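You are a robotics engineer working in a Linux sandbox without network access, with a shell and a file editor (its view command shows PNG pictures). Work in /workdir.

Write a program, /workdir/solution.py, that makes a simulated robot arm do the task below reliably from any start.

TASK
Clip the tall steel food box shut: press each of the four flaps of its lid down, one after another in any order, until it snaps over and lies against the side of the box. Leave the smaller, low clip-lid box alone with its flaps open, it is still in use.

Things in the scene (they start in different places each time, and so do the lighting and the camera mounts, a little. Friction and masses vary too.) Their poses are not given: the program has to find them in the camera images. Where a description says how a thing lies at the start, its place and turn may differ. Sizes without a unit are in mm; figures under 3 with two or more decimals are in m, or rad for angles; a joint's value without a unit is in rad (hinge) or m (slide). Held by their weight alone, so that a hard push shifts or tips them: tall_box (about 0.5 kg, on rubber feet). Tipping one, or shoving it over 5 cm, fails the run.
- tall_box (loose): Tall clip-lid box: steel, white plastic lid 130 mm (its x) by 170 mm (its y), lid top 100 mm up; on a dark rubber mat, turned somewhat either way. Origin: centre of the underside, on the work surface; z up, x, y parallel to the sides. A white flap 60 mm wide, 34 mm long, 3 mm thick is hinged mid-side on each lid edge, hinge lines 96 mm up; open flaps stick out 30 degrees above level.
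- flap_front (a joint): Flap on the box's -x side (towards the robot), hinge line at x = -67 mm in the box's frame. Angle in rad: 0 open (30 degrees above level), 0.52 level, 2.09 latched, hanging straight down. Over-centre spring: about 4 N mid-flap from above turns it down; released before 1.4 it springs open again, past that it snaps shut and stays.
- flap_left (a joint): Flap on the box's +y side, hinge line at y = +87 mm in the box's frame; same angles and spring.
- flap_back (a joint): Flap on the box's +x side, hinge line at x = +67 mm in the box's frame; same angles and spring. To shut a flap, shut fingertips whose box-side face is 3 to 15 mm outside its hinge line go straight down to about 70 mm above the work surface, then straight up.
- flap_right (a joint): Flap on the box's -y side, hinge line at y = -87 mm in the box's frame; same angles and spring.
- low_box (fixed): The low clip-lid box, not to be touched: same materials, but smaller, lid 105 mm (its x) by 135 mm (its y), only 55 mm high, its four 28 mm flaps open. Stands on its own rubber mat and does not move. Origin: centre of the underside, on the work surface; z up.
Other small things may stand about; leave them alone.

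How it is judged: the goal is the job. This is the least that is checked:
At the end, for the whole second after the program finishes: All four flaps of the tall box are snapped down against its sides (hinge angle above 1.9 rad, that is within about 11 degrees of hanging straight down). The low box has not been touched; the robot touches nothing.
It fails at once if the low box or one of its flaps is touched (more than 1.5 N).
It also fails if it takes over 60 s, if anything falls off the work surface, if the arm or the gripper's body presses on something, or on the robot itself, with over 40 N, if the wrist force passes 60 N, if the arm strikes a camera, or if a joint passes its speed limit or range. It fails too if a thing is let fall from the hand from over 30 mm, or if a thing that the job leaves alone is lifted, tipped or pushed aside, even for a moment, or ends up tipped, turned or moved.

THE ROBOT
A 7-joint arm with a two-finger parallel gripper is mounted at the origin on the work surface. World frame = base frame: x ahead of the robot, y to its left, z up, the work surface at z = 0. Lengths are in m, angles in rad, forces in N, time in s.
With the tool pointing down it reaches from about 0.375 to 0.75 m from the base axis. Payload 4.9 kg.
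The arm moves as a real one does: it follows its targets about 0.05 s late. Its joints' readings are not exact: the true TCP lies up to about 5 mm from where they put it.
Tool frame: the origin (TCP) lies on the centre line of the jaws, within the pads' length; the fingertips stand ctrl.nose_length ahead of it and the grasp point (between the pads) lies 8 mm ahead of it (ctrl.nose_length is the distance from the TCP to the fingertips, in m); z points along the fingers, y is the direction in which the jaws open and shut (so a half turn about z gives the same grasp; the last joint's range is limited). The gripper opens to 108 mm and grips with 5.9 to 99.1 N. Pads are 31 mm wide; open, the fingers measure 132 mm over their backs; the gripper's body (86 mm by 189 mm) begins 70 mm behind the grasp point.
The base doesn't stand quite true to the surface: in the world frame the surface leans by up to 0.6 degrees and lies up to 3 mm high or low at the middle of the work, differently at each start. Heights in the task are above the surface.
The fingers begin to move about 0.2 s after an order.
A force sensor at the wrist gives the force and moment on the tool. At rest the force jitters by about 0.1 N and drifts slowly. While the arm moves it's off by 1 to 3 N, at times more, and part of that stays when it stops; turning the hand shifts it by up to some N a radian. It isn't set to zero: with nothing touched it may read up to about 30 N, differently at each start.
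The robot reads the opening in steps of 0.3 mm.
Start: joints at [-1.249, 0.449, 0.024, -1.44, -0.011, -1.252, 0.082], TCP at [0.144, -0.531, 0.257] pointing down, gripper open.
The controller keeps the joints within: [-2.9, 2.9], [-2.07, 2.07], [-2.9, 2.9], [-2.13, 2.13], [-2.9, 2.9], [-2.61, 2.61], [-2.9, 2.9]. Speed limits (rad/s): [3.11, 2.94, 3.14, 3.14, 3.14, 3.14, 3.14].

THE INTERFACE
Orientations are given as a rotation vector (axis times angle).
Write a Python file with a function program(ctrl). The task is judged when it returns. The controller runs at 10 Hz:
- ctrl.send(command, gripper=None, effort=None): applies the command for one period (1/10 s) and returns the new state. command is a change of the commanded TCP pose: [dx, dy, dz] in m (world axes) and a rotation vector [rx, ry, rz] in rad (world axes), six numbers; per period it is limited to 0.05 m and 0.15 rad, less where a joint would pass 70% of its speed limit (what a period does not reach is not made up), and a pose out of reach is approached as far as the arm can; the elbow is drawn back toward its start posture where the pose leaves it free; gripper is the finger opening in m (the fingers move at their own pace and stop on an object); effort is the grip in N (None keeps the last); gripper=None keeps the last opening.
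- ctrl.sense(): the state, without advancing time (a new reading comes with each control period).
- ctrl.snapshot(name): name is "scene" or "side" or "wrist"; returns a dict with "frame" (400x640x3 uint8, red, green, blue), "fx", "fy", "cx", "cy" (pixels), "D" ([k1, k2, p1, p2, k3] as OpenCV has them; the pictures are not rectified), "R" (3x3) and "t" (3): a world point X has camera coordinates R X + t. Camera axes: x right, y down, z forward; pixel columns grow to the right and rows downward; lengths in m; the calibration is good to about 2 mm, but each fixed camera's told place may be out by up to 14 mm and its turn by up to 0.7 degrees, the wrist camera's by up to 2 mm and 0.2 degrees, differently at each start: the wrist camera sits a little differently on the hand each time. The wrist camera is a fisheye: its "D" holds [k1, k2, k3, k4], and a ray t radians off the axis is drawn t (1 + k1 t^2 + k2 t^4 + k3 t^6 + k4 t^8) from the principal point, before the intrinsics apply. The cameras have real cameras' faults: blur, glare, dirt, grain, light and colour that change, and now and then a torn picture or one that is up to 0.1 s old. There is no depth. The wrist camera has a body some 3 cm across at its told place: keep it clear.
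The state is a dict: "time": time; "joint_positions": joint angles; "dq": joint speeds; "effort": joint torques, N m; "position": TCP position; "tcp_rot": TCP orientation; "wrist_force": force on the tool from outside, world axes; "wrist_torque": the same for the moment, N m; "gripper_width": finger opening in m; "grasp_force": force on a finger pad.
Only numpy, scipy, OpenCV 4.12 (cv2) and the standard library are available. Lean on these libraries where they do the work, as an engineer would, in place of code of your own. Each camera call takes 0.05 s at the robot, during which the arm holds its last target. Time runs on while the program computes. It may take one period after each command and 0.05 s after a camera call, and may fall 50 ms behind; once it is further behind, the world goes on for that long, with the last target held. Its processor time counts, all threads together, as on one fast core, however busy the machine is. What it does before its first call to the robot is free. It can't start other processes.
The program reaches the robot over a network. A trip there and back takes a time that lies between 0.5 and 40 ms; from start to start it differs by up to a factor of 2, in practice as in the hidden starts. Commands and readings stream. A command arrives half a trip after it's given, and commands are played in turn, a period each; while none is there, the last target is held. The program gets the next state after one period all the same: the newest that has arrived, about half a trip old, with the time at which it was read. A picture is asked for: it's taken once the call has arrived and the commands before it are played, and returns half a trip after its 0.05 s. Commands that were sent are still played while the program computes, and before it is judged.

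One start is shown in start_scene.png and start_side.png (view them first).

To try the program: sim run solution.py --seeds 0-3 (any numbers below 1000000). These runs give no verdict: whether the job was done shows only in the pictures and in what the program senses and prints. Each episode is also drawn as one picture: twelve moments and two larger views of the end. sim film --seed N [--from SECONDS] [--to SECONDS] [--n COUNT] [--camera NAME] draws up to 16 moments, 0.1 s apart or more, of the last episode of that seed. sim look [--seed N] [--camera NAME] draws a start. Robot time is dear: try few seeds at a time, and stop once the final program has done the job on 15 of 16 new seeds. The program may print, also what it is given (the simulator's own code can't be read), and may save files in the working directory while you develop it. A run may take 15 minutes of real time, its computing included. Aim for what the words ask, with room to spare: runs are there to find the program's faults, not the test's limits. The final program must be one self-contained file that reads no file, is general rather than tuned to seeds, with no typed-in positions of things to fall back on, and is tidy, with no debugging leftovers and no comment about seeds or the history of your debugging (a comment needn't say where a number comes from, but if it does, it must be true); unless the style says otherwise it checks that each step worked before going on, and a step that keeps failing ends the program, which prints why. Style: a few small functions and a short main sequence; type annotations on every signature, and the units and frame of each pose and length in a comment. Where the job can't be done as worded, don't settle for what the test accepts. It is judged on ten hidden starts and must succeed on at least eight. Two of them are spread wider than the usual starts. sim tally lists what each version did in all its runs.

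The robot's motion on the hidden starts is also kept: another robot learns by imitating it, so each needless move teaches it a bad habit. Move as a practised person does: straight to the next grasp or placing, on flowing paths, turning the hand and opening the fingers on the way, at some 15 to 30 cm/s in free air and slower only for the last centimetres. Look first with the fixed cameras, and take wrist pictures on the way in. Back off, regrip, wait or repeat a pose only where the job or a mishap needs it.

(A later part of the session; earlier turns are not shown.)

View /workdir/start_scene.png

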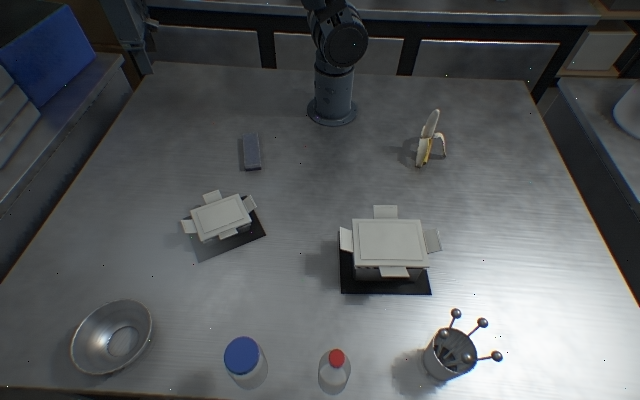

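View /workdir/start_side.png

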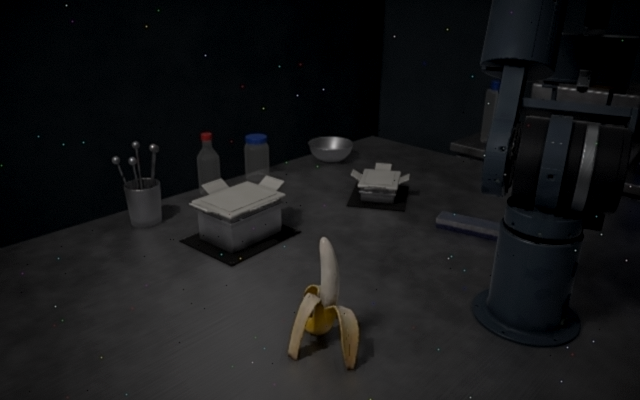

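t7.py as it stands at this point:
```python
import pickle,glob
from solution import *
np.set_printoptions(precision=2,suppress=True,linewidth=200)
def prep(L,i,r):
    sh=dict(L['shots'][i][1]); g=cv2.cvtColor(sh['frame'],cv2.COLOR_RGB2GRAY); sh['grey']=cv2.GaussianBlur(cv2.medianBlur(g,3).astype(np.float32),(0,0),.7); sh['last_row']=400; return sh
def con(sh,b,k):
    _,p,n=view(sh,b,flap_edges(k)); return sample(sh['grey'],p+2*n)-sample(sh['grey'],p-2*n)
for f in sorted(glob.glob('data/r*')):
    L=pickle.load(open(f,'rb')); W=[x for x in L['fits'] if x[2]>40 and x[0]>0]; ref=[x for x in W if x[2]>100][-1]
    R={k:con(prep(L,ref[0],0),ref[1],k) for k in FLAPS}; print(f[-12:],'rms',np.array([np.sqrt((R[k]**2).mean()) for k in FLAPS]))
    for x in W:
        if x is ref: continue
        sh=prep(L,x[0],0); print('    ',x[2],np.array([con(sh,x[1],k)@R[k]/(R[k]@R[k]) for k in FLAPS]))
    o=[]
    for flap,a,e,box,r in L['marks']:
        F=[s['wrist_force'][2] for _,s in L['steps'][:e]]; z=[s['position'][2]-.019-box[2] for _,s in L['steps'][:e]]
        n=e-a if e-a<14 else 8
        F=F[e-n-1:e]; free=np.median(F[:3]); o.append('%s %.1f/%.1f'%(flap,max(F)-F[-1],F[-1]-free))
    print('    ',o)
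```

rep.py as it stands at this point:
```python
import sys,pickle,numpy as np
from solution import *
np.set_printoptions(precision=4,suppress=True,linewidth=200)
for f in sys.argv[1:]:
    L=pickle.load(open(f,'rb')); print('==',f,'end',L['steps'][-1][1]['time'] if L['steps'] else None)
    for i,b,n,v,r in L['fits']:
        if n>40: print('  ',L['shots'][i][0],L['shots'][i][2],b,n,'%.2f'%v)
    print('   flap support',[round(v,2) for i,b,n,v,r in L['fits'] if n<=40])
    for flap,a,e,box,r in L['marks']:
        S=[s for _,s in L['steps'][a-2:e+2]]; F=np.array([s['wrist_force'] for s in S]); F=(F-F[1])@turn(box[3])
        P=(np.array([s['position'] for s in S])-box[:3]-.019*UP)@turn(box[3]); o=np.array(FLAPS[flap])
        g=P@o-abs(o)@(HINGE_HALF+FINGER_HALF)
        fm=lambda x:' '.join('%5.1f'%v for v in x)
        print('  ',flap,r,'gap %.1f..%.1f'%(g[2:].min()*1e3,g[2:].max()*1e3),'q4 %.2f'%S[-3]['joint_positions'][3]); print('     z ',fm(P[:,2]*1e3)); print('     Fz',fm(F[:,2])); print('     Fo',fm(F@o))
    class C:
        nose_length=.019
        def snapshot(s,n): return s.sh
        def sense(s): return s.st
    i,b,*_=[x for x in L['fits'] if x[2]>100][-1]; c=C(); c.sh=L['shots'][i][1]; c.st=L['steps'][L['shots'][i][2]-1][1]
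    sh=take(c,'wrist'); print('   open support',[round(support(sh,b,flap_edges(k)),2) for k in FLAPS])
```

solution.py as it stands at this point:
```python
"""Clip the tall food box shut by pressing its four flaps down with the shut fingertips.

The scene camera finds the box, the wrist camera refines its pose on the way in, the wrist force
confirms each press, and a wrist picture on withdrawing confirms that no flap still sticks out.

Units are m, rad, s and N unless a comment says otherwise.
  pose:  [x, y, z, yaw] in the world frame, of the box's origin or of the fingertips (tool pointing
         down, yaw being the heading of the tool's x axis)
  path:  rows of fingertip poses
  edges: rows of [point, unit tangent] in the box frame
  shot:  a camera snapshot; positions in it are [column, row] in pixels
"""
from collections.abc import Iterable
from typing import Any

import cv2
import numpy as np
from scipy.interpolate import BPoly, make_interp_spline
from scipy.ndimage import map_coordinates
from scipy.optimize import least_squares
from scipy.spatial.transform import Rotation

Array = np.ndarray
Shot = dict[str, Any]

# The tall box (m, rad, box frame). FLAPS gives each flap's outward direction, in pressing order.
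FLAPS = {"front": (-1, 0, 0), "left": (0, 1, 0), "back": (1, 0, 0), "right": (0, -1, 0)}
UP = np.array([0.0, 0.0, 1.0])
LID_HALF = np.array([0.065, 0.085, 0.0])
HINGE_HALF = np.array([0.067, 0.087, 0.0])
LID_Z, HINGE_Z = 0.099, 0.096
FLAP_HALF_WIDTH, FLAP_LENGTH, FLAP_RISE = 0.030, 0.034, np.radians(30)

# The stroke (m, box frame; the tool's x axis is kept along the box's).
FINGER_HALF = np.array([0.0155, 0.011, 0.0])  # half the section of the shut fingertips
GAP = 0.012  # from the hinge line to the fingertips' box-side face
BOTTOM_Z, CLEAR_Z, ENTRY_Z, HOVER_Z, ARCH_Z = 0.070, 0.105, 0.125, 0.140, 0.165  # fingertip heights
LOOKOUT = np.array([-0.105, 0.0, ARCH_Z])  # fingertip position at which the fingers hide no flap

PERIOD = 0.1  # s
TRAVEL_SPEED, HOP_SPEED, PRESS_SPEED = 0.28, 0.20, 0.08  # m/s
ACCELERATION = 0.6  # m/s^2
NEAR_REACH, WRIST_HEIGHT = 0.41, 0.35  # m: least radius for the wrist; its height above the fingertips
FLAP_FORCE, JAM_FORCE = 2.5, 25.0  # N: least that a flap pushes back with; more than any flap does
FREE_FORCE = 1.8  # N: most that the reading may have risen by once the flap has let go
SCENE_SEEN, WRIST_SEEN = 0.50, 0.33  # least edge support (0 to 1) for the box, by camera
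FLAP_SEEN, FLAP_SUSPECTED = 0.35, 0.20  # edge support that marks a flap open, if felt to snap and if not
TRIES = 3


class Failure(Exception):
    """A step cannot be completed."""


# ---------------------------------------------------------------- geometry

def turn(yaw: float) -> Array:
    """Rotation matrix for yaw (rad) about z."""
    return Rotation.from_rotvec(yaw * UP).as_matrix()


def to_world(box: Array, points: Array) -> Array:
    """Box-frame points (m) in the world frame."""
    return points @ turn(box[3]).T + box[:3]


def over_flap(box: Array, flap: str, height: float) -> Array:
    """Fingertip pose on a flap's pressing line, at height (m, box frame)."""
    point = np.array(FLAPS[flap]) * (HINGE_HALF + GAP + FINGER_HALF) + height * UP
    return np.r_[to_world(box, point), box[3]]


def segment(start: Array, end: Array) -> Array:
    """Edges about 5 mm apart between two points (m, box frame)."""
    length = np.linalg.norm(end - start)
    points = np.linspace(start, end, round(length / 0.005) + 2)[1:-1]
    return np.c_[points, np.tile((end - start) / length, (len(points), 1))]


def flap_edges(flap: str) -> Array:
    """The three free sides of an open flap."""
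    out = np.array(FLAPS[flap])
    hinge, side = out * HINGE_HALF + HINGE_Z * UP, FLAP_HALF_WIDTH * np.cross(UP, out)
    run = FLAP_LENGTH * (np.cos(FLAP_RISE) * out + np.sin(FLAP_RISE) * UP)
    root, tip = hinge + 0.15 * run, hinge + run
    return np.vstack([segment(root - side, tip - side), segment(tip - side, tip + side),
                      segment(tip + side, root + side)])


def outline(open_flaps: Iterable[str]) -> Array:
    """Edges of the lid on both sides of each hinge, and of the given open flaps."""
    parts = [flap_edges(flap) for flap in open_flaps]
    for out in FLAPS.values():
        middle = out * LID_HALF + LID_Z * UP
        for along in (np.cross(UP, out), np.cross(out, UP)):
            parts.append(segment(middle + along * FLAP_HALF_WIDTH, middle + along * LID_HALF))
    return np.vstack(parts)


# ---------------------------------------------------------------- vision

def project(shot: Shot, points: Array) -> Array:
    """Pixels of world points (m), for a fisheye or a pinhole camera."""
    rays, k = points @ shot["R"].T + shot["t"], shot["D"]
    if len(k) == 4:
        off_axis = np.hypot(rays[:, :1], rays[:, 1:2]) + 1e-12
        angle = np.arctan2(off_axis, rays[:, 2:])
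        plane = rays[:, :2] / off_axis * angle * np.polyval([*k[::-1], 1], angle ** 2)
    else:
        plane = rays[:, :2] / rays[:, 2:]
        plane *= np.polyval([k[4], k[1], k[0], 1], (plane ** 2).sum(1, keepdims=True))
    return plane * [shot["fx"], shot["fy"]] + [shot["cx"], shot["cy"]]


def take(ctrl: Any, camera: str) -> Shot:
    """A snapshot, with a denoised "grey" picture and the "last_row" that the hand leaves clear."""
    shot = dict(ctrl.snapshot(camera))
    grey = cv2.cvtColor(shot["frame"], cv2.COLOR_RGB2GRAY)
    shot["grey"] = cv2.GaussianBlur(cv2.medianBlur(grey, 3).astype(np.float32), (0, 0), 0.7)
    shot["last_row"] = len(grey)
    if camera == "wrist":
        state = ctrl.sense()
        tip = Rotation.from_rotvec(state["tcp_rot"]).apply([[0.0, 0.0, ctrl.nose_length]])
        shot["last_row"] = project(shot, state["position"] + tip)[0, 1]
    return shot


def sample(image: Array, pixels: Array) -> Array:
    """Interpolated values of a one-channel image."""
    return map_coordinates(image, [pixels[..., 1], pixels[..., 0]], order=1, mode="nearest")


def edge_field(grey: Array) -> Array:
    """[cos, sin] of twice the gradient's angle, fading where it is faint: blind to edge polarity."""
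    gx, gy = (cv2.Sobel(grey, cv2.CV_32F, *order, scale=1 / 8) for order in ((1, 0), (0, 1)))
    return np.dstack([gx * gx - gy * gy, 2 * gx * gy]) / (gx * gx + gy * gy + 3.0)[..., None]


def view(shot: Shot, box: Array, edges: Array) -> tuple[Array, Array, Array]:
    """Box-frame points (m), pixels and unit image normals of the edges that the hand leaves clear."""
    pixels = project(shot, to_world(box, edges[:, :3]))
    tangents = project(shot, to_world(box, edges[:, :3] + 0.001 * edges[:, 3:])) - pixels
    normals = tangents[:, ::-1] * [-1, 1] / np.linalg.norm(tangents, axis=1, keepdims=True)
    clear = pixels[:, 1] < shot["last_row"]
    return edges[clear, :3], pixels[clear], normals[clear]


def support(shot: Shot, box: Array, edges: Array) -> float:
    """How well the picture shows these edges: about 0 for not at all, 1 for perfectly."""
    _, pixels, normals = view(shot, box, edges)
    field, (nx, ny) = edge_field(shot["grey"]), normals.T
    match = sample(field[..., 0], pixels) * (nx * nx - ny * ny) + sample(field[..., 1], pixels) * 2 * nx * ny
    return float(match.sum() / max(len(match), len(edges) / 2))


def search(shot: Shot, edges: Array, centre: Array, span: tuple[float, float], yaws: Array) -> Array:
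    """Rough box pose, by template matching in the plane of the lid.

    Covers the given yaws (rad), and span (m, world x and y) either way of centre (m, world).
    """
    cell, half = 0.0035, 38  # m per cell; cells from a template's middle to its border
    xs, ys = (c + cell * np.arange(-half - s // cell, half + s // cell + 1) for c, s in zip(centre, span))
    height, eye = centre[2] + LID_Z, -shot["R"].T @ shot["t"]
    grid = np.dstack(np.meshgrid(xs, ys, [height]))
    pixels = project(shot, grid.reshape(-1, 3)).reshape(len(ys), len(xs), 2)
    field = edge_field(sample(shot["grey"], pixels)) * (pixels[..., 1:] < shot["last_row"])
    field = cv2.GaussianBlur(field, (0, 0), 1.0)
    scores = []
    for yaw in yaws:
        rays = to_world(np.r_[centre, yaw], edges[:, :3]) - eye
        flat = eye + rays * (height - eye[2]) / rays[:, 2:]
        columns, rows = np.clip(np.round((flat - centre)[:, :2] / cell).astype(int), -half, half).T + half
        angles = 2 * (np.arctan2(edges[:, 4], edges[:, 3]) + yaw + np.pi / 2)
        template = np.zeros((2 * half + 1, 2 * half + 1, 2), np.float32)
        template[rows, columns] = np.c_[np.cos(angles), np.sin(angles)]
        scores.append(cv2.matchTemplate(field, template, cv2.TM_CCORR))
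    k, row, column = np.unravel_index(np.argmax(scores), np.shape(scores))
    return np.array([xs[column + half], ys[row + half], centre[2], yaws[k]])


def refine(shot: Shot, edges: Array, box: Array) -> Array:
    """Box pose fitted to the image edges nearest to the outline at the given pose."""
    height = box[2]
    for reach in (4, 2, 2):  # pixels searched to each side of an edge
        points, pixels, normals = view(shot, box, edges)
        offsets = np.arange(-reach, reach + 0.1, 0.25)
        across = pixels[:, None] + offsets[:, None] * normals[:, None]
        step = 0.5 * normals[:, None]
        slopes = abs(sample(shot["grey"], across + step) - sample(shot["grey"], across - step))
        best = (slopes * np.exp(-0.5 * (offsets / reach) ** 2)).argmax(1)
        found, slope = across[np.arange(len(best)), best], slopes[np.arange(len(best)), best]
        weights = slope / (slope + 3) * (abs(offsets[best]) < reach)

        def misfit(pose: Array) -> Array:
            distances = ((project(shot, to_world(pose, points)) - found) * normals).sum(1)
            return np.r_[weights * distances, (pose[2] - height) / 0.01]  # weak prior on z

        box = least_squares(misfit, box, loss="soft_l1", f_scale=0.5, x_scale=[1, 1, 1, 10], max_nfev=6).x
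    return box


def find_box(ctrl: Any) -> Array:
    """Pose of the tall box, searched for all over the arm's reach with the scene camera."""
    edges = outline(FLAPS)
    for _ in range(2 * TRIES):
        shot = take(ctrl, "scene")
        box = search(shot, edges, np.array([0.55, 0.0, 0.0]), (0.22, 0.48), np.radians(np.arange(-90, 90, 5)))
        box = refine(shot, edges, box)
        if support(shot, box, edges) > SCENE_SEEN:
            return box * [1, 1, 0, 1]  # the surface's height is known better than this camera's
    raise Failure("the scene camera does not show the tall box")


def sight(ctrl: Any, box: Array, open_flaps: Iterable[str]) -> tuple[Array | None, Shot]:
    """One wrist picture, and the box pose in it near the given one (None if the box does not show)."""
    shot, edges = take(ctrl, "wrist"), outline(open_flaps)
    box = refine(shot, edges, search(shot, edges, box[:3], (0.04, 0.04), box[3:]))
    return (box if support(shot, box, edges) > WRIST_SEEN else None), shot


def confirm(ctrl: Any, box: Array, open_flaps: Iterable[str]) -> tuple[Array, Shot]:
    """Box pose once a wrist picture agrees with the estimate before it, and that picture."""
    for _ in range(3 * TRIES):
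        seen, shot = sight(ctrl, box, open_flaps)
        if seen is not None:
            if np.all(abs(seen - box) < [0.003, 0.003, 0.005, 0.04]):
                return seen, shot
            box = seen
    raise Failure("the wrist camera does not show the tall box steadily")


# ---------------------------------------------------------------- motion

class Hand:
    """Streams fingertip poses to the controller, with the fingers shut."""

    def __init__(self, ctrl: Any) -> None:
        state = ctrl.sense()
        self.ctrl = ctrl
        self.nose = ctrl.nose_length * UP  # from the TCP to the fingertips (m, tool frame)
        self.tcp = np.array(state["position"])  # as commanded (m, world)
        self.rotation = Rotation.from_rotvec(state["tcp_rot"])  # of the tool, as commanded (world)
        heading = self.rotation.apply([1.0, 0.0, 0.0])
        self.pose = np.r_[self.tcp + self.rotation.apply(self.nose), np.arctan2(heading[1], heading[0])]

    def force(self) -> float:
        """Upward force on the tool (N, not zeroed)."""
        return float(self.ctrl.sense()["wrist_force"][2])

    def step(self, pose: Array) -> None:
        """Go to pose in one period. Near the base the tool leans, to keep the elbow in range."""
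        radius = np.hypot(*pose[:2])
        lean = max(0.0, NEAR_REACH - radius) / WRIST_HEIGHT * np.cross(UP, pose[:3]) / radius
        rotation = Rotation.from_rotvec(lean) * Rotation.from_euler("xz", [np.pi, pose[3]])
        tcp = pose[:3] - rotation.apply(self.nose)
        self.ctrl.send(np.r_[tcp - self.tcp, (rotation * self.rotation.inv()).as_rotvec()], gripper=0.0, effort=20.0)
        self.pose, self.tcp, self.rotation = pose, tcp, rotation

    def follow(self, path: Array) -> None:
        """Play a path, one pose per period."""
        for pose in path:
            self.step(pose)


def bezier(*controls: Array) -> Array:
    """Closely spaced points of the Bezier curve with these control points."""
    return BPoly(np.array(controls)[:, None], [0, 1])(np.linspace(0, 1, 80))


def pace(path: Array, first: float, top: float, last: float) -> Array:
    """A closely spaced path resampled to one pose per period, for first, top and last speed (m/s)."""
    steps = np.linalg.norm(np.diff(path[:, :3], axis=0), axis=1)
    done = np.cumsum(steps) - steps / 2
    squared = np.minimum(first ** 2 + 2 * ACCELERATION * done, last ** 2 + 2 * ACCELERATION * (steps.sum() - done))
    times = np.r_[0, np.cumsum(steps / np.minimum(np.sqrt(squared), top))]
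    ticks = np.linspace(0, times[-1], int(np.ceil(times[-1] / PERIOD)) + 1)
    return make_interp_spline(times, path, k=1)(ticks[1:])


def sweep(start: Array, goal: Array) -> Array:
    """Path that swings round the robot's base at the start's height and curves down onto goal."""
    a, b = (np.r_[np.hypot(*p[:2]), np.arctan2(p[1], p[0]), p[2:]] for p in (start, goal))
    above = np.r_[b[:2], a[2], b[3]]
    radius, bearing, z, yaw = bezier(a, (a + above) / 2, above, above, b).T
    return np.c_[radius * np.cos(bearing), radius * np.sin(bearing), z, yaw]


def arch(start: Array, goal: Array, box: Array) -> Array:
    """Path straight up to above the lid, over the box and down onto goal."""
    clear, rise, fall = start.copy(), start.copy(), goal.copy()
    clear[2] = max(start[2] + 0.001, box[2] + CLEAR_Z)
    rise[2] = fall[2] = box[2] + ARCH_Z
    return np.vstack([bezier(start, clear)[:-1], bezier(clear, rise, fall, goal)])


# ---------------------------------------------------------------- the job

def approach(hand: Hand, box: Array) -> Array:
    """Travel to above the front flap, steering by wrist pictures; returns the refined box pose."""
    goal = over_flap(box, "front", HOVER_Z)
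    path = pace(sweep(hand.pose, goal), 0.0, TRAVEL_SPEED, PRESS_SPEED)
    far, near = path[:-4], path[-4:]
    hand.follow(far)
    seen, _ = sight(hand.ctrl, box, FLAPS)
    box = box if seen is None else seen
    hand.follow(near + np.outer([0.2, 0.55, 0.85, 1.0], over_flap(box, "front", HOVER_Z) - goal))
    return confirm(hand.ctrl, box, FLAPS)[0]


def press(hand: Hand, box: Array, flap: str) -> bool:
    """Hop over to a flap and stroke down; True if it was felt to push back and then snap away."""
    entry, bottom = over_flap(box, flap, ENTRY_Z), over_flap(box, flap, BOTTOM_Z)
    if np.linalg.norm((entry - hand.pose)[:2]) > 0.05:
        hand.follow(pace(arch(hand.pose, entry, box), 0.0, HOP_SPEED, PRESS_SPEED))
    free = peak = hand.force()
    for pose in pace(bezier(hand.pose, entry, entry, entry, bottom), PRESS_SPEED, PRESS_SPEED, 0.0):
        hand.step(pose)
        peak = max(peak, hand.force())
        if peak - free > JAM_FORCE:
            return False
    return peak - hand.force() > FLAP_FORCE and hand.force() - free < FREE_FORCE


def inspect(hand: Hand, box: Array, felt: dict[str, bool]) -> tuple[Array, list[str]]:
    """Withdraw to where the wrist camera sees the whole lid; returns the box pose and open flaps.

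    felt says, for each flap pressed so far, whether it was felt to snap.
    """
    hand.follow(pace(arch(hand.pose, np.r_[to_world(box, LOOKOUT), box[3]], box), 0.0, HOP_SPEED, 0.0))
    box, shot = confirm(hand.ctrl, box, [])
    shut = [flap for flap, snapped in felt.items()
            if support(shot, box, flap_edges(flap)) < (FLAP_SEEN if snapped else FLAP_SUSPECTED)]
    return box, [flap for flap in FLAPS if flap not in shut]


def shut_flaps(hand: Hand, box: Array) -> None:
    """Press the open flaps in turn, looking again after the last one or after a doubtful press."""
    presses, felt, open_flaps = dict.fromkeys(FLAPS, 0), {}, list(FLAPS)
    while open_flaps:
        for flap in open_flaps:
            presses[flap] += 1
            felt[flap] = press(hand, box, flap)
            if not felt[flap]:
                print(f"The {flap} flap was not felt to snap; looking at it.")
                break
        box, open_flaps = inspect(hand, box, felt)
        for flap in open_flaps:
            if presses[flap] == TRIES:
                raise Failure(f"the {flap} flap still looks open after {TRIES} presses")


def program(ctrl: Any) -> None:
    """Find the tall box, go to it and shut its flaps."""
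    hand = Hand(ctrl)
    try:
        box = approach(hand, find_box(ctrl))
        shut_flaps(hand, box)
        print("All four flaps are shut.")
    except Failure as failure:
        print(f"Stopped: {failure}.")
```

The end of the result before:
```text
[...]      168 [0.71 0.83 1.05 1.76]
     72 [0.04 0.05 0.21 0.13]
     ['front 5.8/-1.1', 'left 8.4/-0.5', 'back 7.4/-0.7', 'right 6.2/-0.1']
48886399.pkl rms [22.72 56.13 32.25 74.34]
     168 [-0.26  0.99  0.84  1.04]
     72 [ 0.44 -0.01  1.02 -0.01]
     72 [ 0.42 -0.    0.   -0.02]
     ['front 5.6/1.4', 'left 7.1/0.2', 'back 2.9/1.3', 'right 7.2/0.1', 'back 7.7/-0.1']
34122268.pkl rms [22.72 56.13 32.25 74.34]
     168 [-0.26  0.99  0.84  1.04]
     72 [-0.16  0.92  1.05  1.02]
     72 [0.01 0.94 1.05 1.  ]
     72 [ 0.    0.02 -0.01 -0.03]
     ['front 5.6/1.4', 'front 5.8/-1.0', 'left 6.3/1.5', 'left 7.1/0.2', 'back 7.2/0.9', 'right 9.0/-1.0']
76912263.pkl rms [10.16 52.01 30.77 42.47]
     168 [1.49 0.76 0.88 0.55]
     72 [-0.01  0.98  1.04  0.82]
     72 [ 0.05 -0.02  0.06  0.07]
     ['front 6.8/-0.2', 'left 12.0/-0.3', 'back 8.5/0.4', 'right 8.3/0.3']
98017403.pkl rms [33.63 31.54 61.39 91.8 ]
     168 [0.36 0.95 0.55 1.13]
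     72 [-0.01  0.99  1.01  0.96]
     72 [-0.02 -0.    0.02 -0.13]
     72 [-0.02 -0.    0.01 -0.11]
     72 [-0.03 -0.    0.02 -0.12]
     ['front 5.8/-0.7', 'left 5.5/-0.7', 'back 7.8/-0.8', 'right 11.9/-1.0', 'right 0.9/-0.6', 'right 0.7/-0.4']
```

```bash
cd /workdir; cat > t8.py <<'E'
exec(open('t7.py').read().split('for f in sorted')[0])
def sides(sh,b,k):
    E=flap_edges(k); n=(len(E)-12)//2
    return np.array([support(sh,b,e) for e in (E[:n],E[n:-n],E[-n:])])
def shade(sh,b,k):
    E=flap_edges(k)[:,:3]; P=E+.25*(E.mean(0)-E); Q=outline([])[:,:3]*[.8,.8,1]
    return np.median(sample(sh['grey'],project(sh,to_world(b,P))))/np.median(sample(sh['grey'],project(sh,to_world(b,Q))))
for f in sorted(glob.glob('data/r*')):
    L=pickle.load(open(f,'rb')); W=[x for x in L['fits'] if x[2]>40 and x[0]>0]; ref=[x for x in W if x[2]>100][-1]
    R={k:shade(prep(L,ref[0],0),ref[1],k) for k in FLAPS}; print(f[-12:])
    for x in W[1:]:
        sh=prep(L,x[0],0); print('    %3d'%x[2],' | '.join(' '.join('%5.2f'%v for v in sides(sh,x[1],k))+' (%.2f)'%(shade(sh,x[1],k)/R[k]) for k in FLAPS))
E
python3 t8.py
```

```text
78968372.pkl
    168  0.94  0.24  0.99 (1.00) |  0.99  0.95  0.99 (1.00) |  0.79  0.80  0.94 (1.00) |  0.76  0.92  1.00 (1.00)
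     72 -0.45  0.25 -0.14 (0.63) |  0.04  0.05 -0.14 (0.77) |  0.43 -0.14 -0.06 (0.98) |  0.44 -0.60  0.32 (1.44)
79058427.pkl
    168  0.67  0.25  0.74 (1.00) |  0.95  0.96  0.95 (1.00) |  0.98  0.95  0.91 (1.00) |  0.84  0.97  0.83 (1.00)
     72 -0.52  0.26 -0.39 (1.07) |  0.14 -0.06  0.15 (0.81) |  0.08  0.05  0.04 (0.74) | -0.15  0.63  0.13 (0.90)
97169232.pkl
    168  0.84  0.28  0.67 (1.00) |  0.98  0.99  0.99 (1.00) |  0.98  0.99  0.97 (1.00) |  1.00  0.99  1.00 (1.00)
     72 -0.28  0.23 -0.16 (1.00) |  0.08  0.00 -0.00 (1.33) | -0.03  0.12 -0.19 (0.71) |  0.07  0.30  0.05 (0.43)
25701944.pkl
    168  1.00  0.31  0.99 (1.00) |  0.15  0.68  0.56 (1.00) |  0.93  0.98  0.96 (1.00) |  0.98  0.98  0.99 (1.00)
     72  0.10  0.13 -0.17 (0.53) |  0.15 -0.01  0.01 (0.95) | -0.10 -0.01 -0.07 (1.27) | -0.17 -0.06  0.03 (0.76)
48435512.pkl
    168  0.75  0.09  0.35 (1.00) |  0.99  0.98  0.98 (1.00) |  0.93  0.89  0.98 (1.00) |  0.57  0.58  0.93 (1.00)
     72 -0.76  0.31 -0.30 (1.38) |  0.10 -0.16  0.49 (0.63) | -0.46  0.27 -0.27 (0.73) |  0.13 -0.35 -0.01 (1.02)
75286576.pkl
    168  0.55  0.29  0.89 (1.00) |  1.00  0.98  0.98 (1.00) |  0.97  0.98  0.95 (1.00) |  0.96  0.83  0.53 (1.00)
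     72 -0.40  0.47 -0.06 (0.99) | -0.03  0.10  0.13 (0.65) | -0.03  0.02 -0.25 (0.85) | -0.10 -0.23  0.19 (1.13)
73897617.pkl
    168  0.98  0.67  1.00 (1.00) |  0.99  0.99  0.97 (1.00) |  0.40  0.40  0.45 (1.00) |  0.82  0.34  0.15 (1.00)
     72 -0.35  0.31 -0.46 (0.62) | -0.17  0.16 -0.11 (0.79) |  0.00 -0.08  0.17 (1.02) |  0.08 -0.14  0.00 (1.00)
48886399.pkl
    168  0.79  0.34  0.80 (1.00) |  0.92  0.97  0.99 (1.00) |  0.96  0.97  0.96 (1.00) |  0.99  0.99  0.99 (1.00)
     72  0.64  0.35  0.43 (1.38) |  0.09 -0.45  0.05 (1.50) |  0.96  0.96  0.95 (1.01) | -0.01  0.05 -0.01 (0.50)
     72  0.60  0.29  0.32 (1.32) |  0.34 -0.46 -0.04 (1.48) | -0.04  0.01 -0.01 (0.78) |  0.02  0.05  0.06 (0.50)
34122268.pkl
    168  0.79  0.34  0.80 (1.00) |  0.92  0.97  0.99 (1.00) |  0.96  0.97  0.96 (1.00) |  0.99  0.99  0.99 (1.00)
     72  0.59  0.40  0.28 (1.39) |  0.79  0.97  0.99 (0.99) |  0.97  0.96  0.97 (1.02) |  0.99  0.97  0.99 (1.04)
     72 -0.28 -0.09 -0.44 (1.36) |  0.87  0.97  0.99 (0.95) |  0.97  0.96  0.97 (1.00) |  0.99  0.97  0.99 (1.02)
     72 -0.33 -0.11 -0.46 (1.43) |  0.31 -0.50 -0.14 (1.38) | -0.04  0.05  0.00 (0.77) | -0.00  0.12  0.01 (0.49)
76912263.pkl
    168  0.58  0.27  0.19 (1.00) |  0.99  0.98  0.99 (1.00) |  0.87  0.97  0.96 (1.00) |  0.99  0.95  0.73 (1.00)
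     72 -0.37 -0.07 -0.30 (1.30) |  0.99  0.96  0.99 (1.02) |  0.93  0.96  0.97 (1.01) |  0.99  0.93  0.80 (0.99)
     72 -0.34 -0.07 -0.26 (1.34) | -0.13  0.03  0.02 (0.62) | -0.02  0.04  0.04 (0.79) |  0.42 -0.37  0.15 (1.25)
98017403.pkl
    168  0.82  0.27  0.60 (1.00) |  0.96  0.96  0.92 (1.00) |  0.99  0.99  0.98 (1.00) |  1.00  0.99  0.99 (1.00)
     72 -0.04 -0.08 -0.46 (1.18) |  0.96  0.95  0.97 (1.00) |  0.99  0.98  0.98 (1.03) |  1.00  0.98  0.99 (1.00)
     72  0.02 -0.10 -0.45 (1.23) |  0.01  0.00 -0.00 (1.14) | -0.08  0.09 -0.13 (0.71) | -0.03  0.73  0.81 (0.51)
     72  0.04 -0.07 -0.42 (1.22) |  0.00  0.00 -0.00 (1.15) | -0.06  0.12 -0.13 (0.69) | -0.08  0.62  0.82 (0.52)
     72 -0.03 -0.12 -0.37 (1.18) | -0.00  0.00 -0.00 (1.14) | -0.12  0.14 -0.12 (0.70) | -0.02  0.68  0.88 (0.52)
```

```bash
cd /workdir; python3 - <<'E'
s=open('solution.py').read()
def rep(a,b):
    global s
    assert s.count(a)==1,a
    s=s.replace(a,b)
rep("FREE_FORCE = 1.8","FREE_FORCE = 1.5")
rep("FLAP_SUSPECTED = 0.35, 0.20  # edge support that marks a flap open, if felt to snap and if not","FLAP_SUSPECTED = 0.25, 0.12  # edge support that marks a flap open, if felt to snap and if not")
rep('''def flap_edges(flap: str) -> Array:
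    """The three free sides of an open flap."""''','''def flap_sides(flap: str) -> list[Array]:
    """Edges of each of the three free sides of an open flap."""''')
rep('''    return np.vstack([segment(root - side, tip - side), segment(tip - side, tip + side),
                      segment(tip + side, root + side)])''','''    return [segment(root - side, tip - side), segment(tip - side, tip + side), segment(tip + side, root + side)]''')
rep("parts = [flap_edges(flap) for flap in open_flaps]","parts = [side for flap in open_flaps for side in flap_sides(flap)]")
rep('''def search(''','''def flap_support(shot: Shot, box: Array, flap: str) -> float:
    """Support for a flap being open: that of its weakest side, as a shadow may mimic the others."""
    return min(support(shot, box, side) for side in flap_sides(flap))


def search(''')
rep("support(shot, box, flap_edges(flap)) <","flap_support(shot, box, flap) <")
rep('''    free = peak = hand.force()
''','''    forces = [hand.force()]
''')
rep('''        peak = max(peak, hand.force())
        if peak - free > JAM_FORCE:
            return False
    return peak - hand.force() > FLAP_FORCE and hand.force() - free < FREE_FORCE
''','''        forces.append(hand.force())
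        if forces[-1] - forces[0] > JAM_FORCE:
            return False
    untouched = np.median(forces[:3])
    return bool(max(forces) - forces[-1] > FLAP_FORCE and forces[-1] - untouched < FREE_FORCE)
''')
open('solution.py','w').write(s)
E
sed -i 's/support(sh,b,flap_edges(k))/flap_support(sh,b,k)/' rep.py; cat solution.py wrap.py > dev.py;  (cat dev.py; tail -5 fault.py) > f2.py; sim run f2.py --seeds 32 | grep -v drawn; sim run solution.py --seeds 1003,2000-2007 | tee o1.txt
```

```text
seed 32: ran (16.92 s, 0.12 s of it while the program computed)
  peaks (forces smoothed over 0.04 s; joint_speed as a share of its limit): {'wrist_N': 7.27, 'joint_speed': 0.21}
  printed:
    The back flap was not felt to snap; looking at it.
    All four flaps are shut.
    /workdir/data/r1799216960307981050.pkl
1 run
seed 1003: ran (13.81 s, 0.07 s of it while the program computed)
  peaks (forces smoothed over 0.04 s; joint_speed as a share of its limit): {'wrist_N': 9.52, 'joint_speed': 0.2}
  printed:
    All four flaps are shut.
seed 2000: ran (12.47 s, 0.06 s of it while the program computed)
  peaks (forces smoothed over 0.04 s; joint_speed as a share of its limit): {'wrist_N': 8.53, 'joint_speed': 0.2}
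  printed:
    All four flaps are shut.
seed 2001: ran (12.62 s, 0.08 s of it while the program computed)
  peaks (forces smoothed over 0.04 s; joint_speed as a share of its limit): {'wrist_N': 8.36, 'joint_speed': 0.22}
  printed:
    All four flaps are shut.
seed 2002: ran (12.66 s)
  peaks (forces smoothed over 0.04 s; joint_speed as a share of its limit): {'wrist_N': 7.49, 'joint_speed': 0.2}
  printed:
    All four flaps are shut.
seed 2003: ran (12.27 s, 0.05 s of it while the program computed)
  peaks (forces smoothed over 0.04 s; joint_speed as a share of its limit): {'wrist_N': 8.93, 'joint_speed': 0.24}
  printed:
    All four flaps are shut.
seed 2004: ran (12.67 s, 0.06 s of it while the program computed)
  peaks (forces smoothed over 0.04 s; joint_speed as a share of its limit): {'wrist_N': 9.84, 'joint_speed': 0.22}
  printed:
    All four flaps are shut.
seed 2005: ran (13.68 s, 0.07 s of it while the program computed)
  peaks (forces smoothed over 0.04 s; joint_speed as a share of its limit): {'wrist_N': 7.12, 'joint_speed': 0.2}
  printed:
    All four flaps are shut.
seed 2006: ran (14.21 s, 0.07 s of it while the program computed)
  peaks (forces smoothed over 0.04 s; joint_speed as a share of its limit): {'wrist_N': 8.65, 'joint_speed': 0.21}
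  printed:
    All four flaps are shut.
seed 2007: ran (12.04 s)
  peaks (forces smoothed over 0.04 s; joint_speed as a share of its limit): {'wrist_N': 7.79, 'joint_speed': 0.25}
  printed:
    All four flaps are shut.
seed 1003 drawn, picture: /workdir/pics/film_38_1003.png
seed 2000 drawn, picture: /workdir/pics/film_38_2000.png
seed 2001 drawn, picture: /workdir/pics/film_38_2001.png
seed 2002 drawn, picture: /workdir/pics/film_38_2002.png
seed 2003 drawn, picture: /workdir/pics/film_38_2003.png
seed 2004 drawn, picture: /workdir/pics/film_38_2004.png
seed 2005 drawn, picture: /workdir/pics/film_38_2005.png
seed 2006 drawn, picture: /workdir/pics/film_38_2006.png
seed 2007 drawn, picture: /workdir/pics/film_38_2007.png
9 run
```

```bash
cd /workdir; python3 rep.py data/r1799216960307981050.pkl | grep -v '^     '; sim run solution.py --seeds 2008-2015 | tee o2.txt | grep -v drawn; python3 - <<'E'
import re,cv2,numpy as np
for name,o in(('m.png','o1.txt'),('m2.png','o2.txt')):
    F=[f for f in re.findall(r'/workdir/pics/\S+png',open(o).read()) if '_20' in f[-9:]]
    I=[]
    for f in F:
        im=cv2.imread(f)[675:]; w=cv2.resize(im[110:270,190:430],None,fx=2,fy=2,interpolation=cv2.INTER_CUBIC); s=im[80:400,640:1140]
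        t=np.hstack([w,s]); cv2.putText(t,f[-8:-4],(5,20),0,.7,(0,255,255),2); I.append(t)
    cv2.imwrite(name,np.vstack([np.hstack(I[i:i+2]) for i in range(0,8,2)]))
E
```

View /workdir/m.png

View /workdir/m2.png

```text
== data/r1799216960307981050.pkl end 15.5583
   scene 0 [ 0.5077 -0.1725  0.0129 -0.185 ] 168 0.92
   wrist 19 [ 0.5111 -0.1734 -0.0007 -0.1885] 168 0.81
   wrist 23 [ 0.5107 -0.1744 -0.001  -0.1945] 168 0.88
   wrist 81 [ 0.5111 -0.1752 -0.002  -0.1988] 72 0.90
   wrist 152 [ 0.5125 -0.1739 -0.0025 -0.194 ] 72 0.90
   flap support [0.5, 0.46, 0.36, 0.22, -0.47, -0.11, 0.97, 0.97, 0.97, -0.37, -0.12, -0.45, 0.35, -0.46, -0.09, -0.04, 0.03, -0.04, 0.01, 0.08, -0.01]
   front True gap 10.9..13.2 q4 -1.98
   left True gap -98.2..12.7 q4 -1.72
   back False gap -83.9..14.3 q4 -1.36
   front True gap 10.4..21.1 q4 -1.95
   back True gap -178.4..14.1 q4 -1.37
   right True gap -97.8..13.5 q4 -1.60
   open support [0.33, 0.91, 0.96, 0.99]
seed 2008: ran (12.42 s, 0.08 s of it while the program computed)
  peaks (forces smoothed over 0.04 s; joint_speed as a share of its limit): {'wrist_N': 11.43, 'joint_speed': 0.23}
  printed:
    All four flaps are shut.
seed 2009: ran (14.41 s, 0.07 s of it while the program computed)
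  peaks (forces smoothed over 0.04 s; joint_speed as a share of its limit): {'wrist_N': 9.71, 'joint_speed': 0.21}
  printed:
    All four flaps are shut.
seed 2010: ran (14.02 s, 0.07 s of it while the program computed)
  peaks (forces smoothed over 0.04 s; joint_speed as a share of its limit): {'wrist_N': 8.89, 'joint_speed': 0.2}
  printed:
    All four flaps are shut.
seed 2011: ran (12.63 s, 0.1 s of it while the program computed)
  peaks (forces smoothed over 0.04 s; joint_speed as a share of its limit): {'wrist_N': 7.19, 'joint_speed': 0.17}
  printed:
    All four flaps are shut.
seed 2012: ran (14.46 s, 0.12 s of it while the program computed)
  peaks (forces smoothed over 0.04 s; joint_speed as a share of its limit): {'wrist_N': 8.09, 'joint_speed': 0.21}
  printed:
    All four flaps are shut.
seed 2013: ran (12.52 s, 0.07 s of it while the program computed)
  peaks (forces smoothed over 0.04 s; joint_speed as a share of its limit): {'wrist_N': 7.49, 'joint_speed': 0.21}
  printed:
    All four flaps are shut.
seed 2014: ran (13.84 s, 0.08 s of it while the program computed)
  peaks (forces smoothed over 0.04 s; joint_speed as a share of its limit): {'wrist_N': 7.73, 'joint_speed': 0.19}
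  printed:
    All four flaps are shut.
seed 2015: ran (12.52 s, 0.07 s of it while the program computed)
  peaks (forces smoothed over 0.04 s; joint_speed as a share of its limit): {'wrist_N': 8.65, 'joint_speed': 0.23}
  printed:
    All four flaps are shut.
8 run
```

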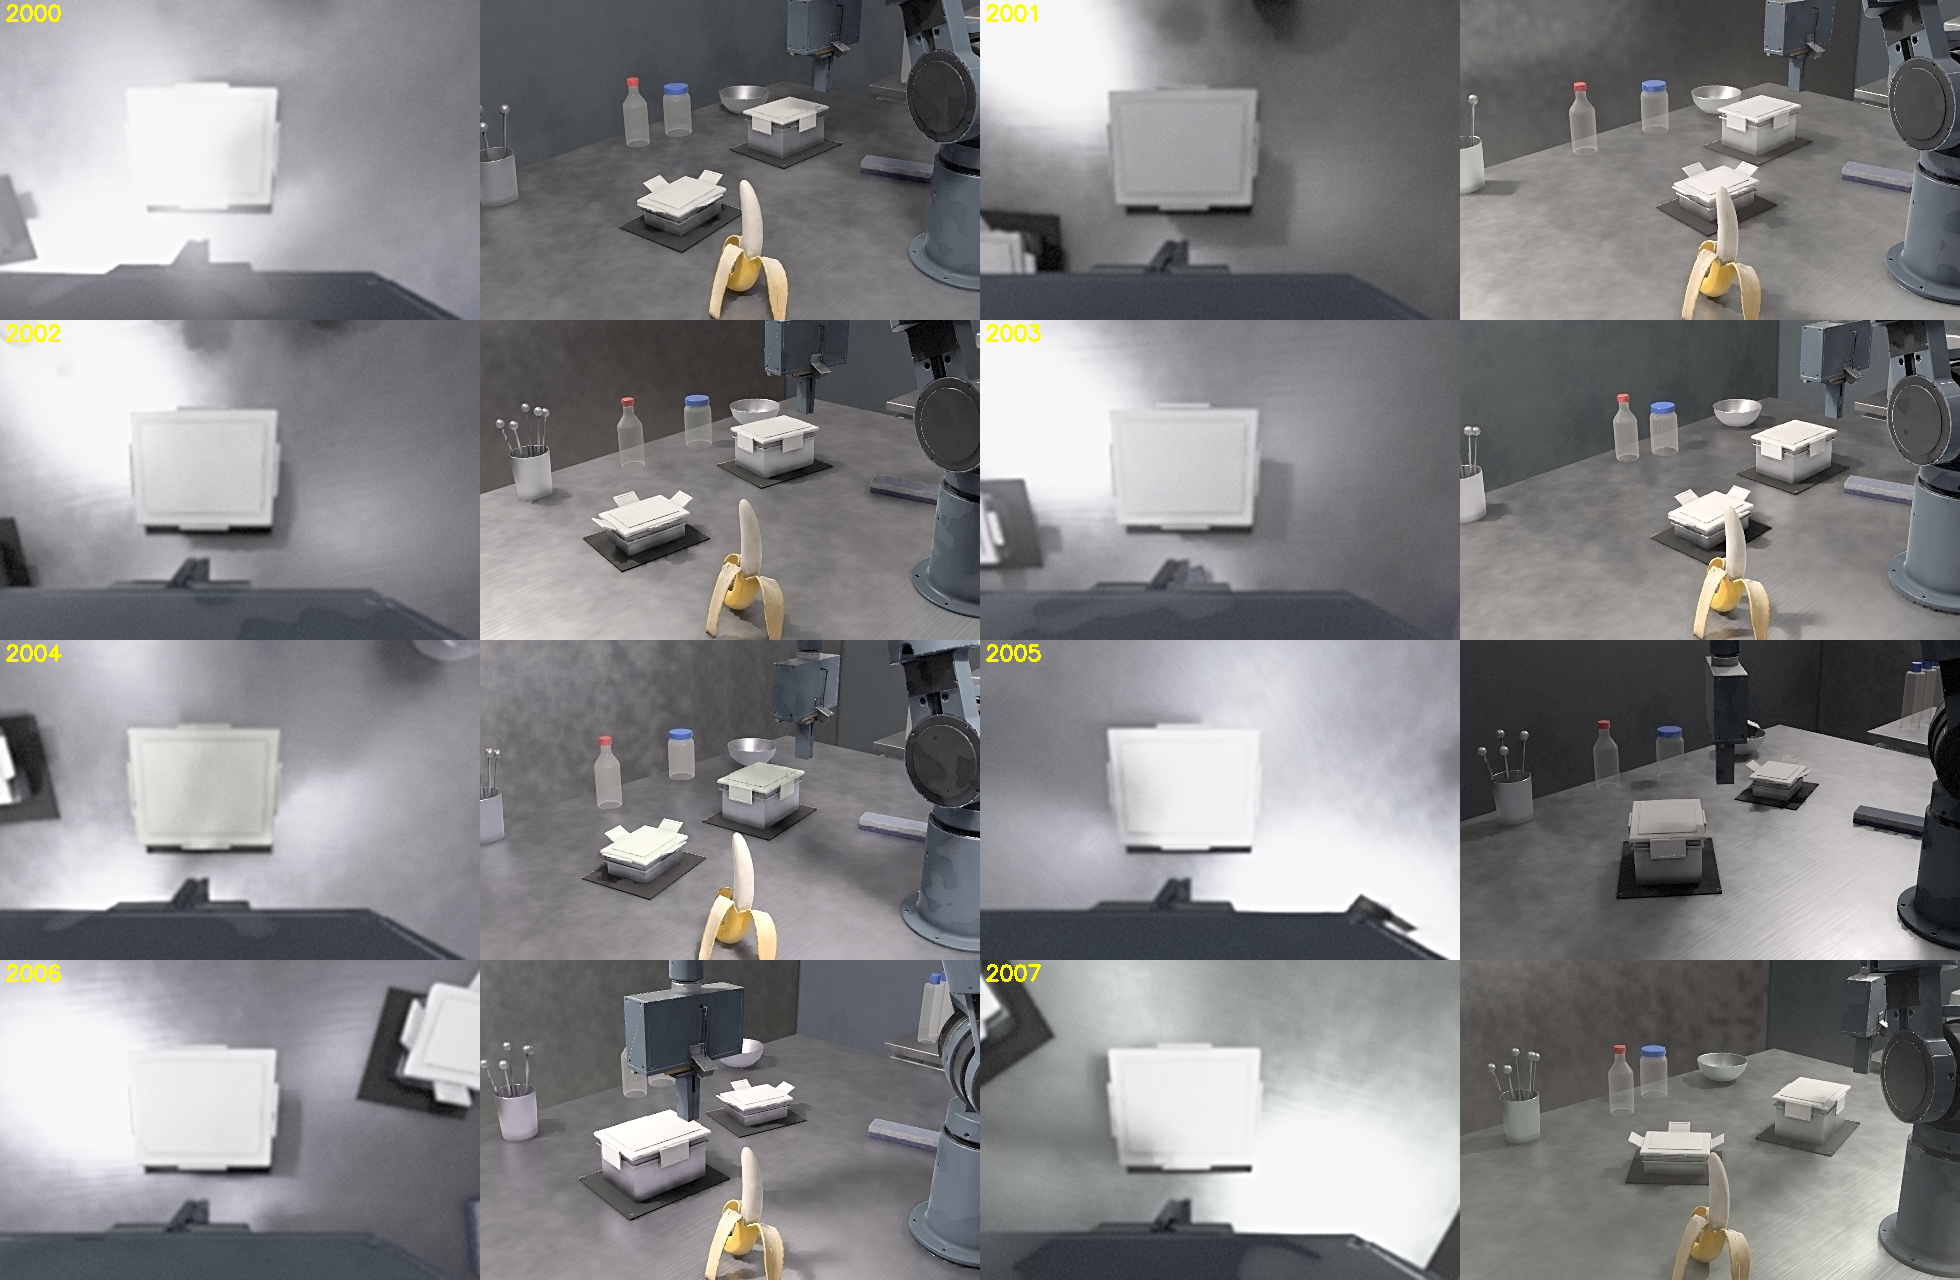

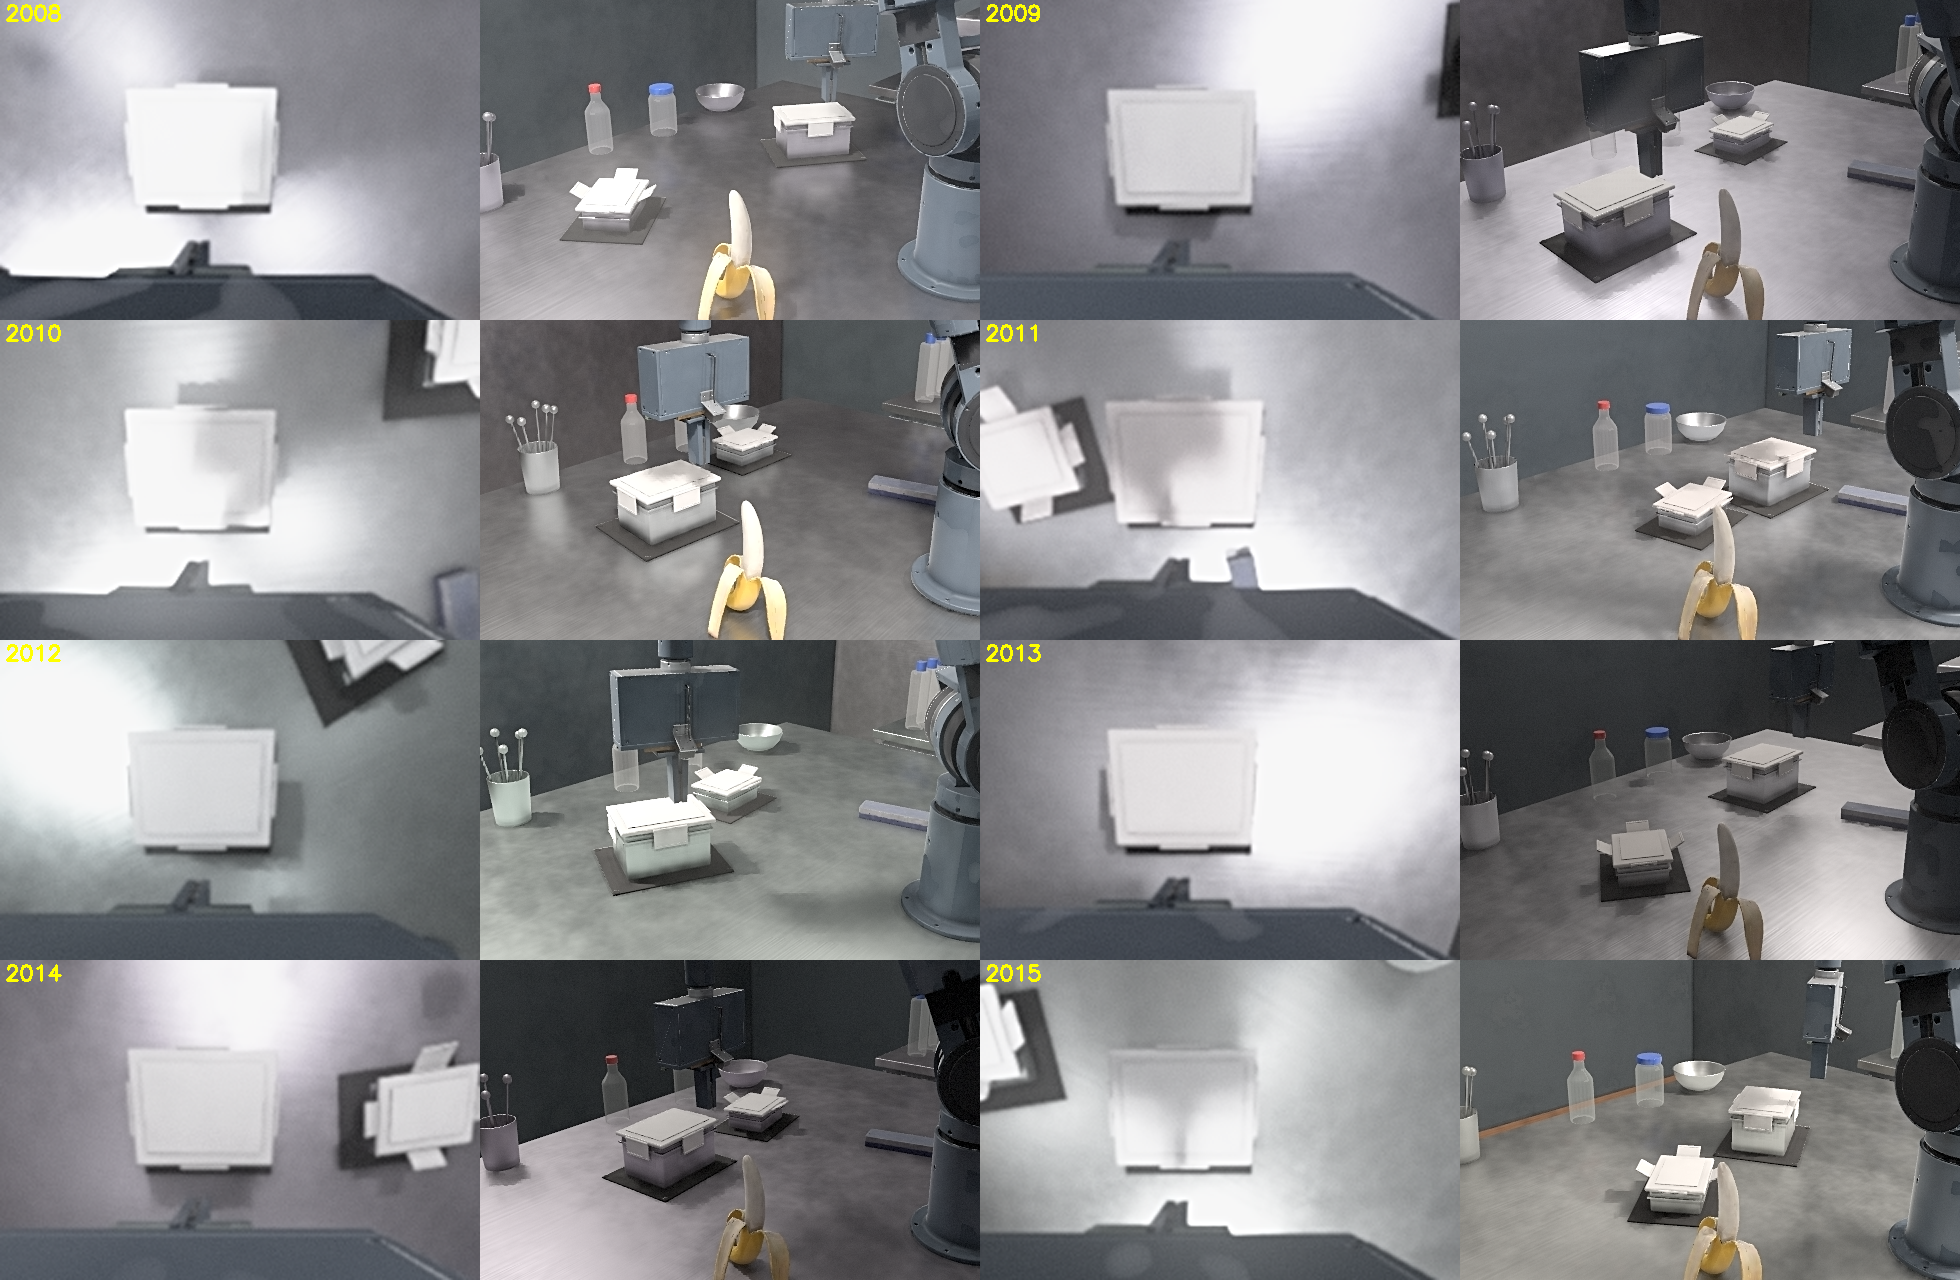

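```bash
cd /workdir; sim tally | tail -25; rm -rf t?.py vis.py probe.py grab.py dev.py fault.py f2.py wrap.py rep.py fin.py m.png m2.png o?.txt out.txt looks.txt data __pycache__; awk 'length>120' solution.py; grep -n -i 'seed\|open(' solution.py; ls; wc -l solution.py
```

```text
version 1, grab.py: 1 runs, on seeds 1; peak wrist force 0 N, highest fall 0 mm, largest shift of a thing to be left alone 1 mm
version 2, grab.py: 5 runs, on seeds 2-6; peak wrist force 0 N, highest fall 0 mm, largest shift of a thing to be left alone 1 mm
version 3, probe.py: 3 runs, on seeds 2-4; peak wrist force 5 N, highest fall 0 mm, largest shift of a thing to be left alone 1 mm
version 4, dev.py: 3 runs, on seeds 2,6,19; peak wrist force 13 N, highest fall 0 mm, largest shift of a thing to be left alone 1 mm
version 5, dev.py: 4 runs, on seeds 11,17,23,27; peak wrist force 10 N, highest fall 0 mm, largest shift of a thing to be left alone 1 mm
version 6, fault.py: 1 runs, on seeds 32; peak wrist force 7 N, highest fall 0 mm, largest shift of a thing to be left alone 1 mm
version 7, f2.py: 1 runs, on seeds 32; peak wrist force 7 N, highest fall 0 mm, largest shift of a thing to be left alone 1 mm
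version 8, solution.py: 8 runs, on seeds 1000-1007; peak wrist force 9 N, highest fall 0 mm, largest shift of a thing to be left alone 1 mm
version 9, dev.py: 2 runs, on seeds 1001,1003; peak wrist force 8 N, highest fall 0 mm, largest shift of a thing to be left alone 1 mm
version 10, f2.py: 1 runs, on seeds 32; peak wrist force 7 N, highest fall 0 mm, largest shift of a thing to be left alone 1 mm
version 11, solution.py as it stands: 17 runs, on seeds 1003,2000-2015; peak wrist force 11 N, highest fall 0 mm, largest shift of a thing to be left alone 1 mm
pics
solution.py
start_scene.png
start_side.png
365 solution.py
```

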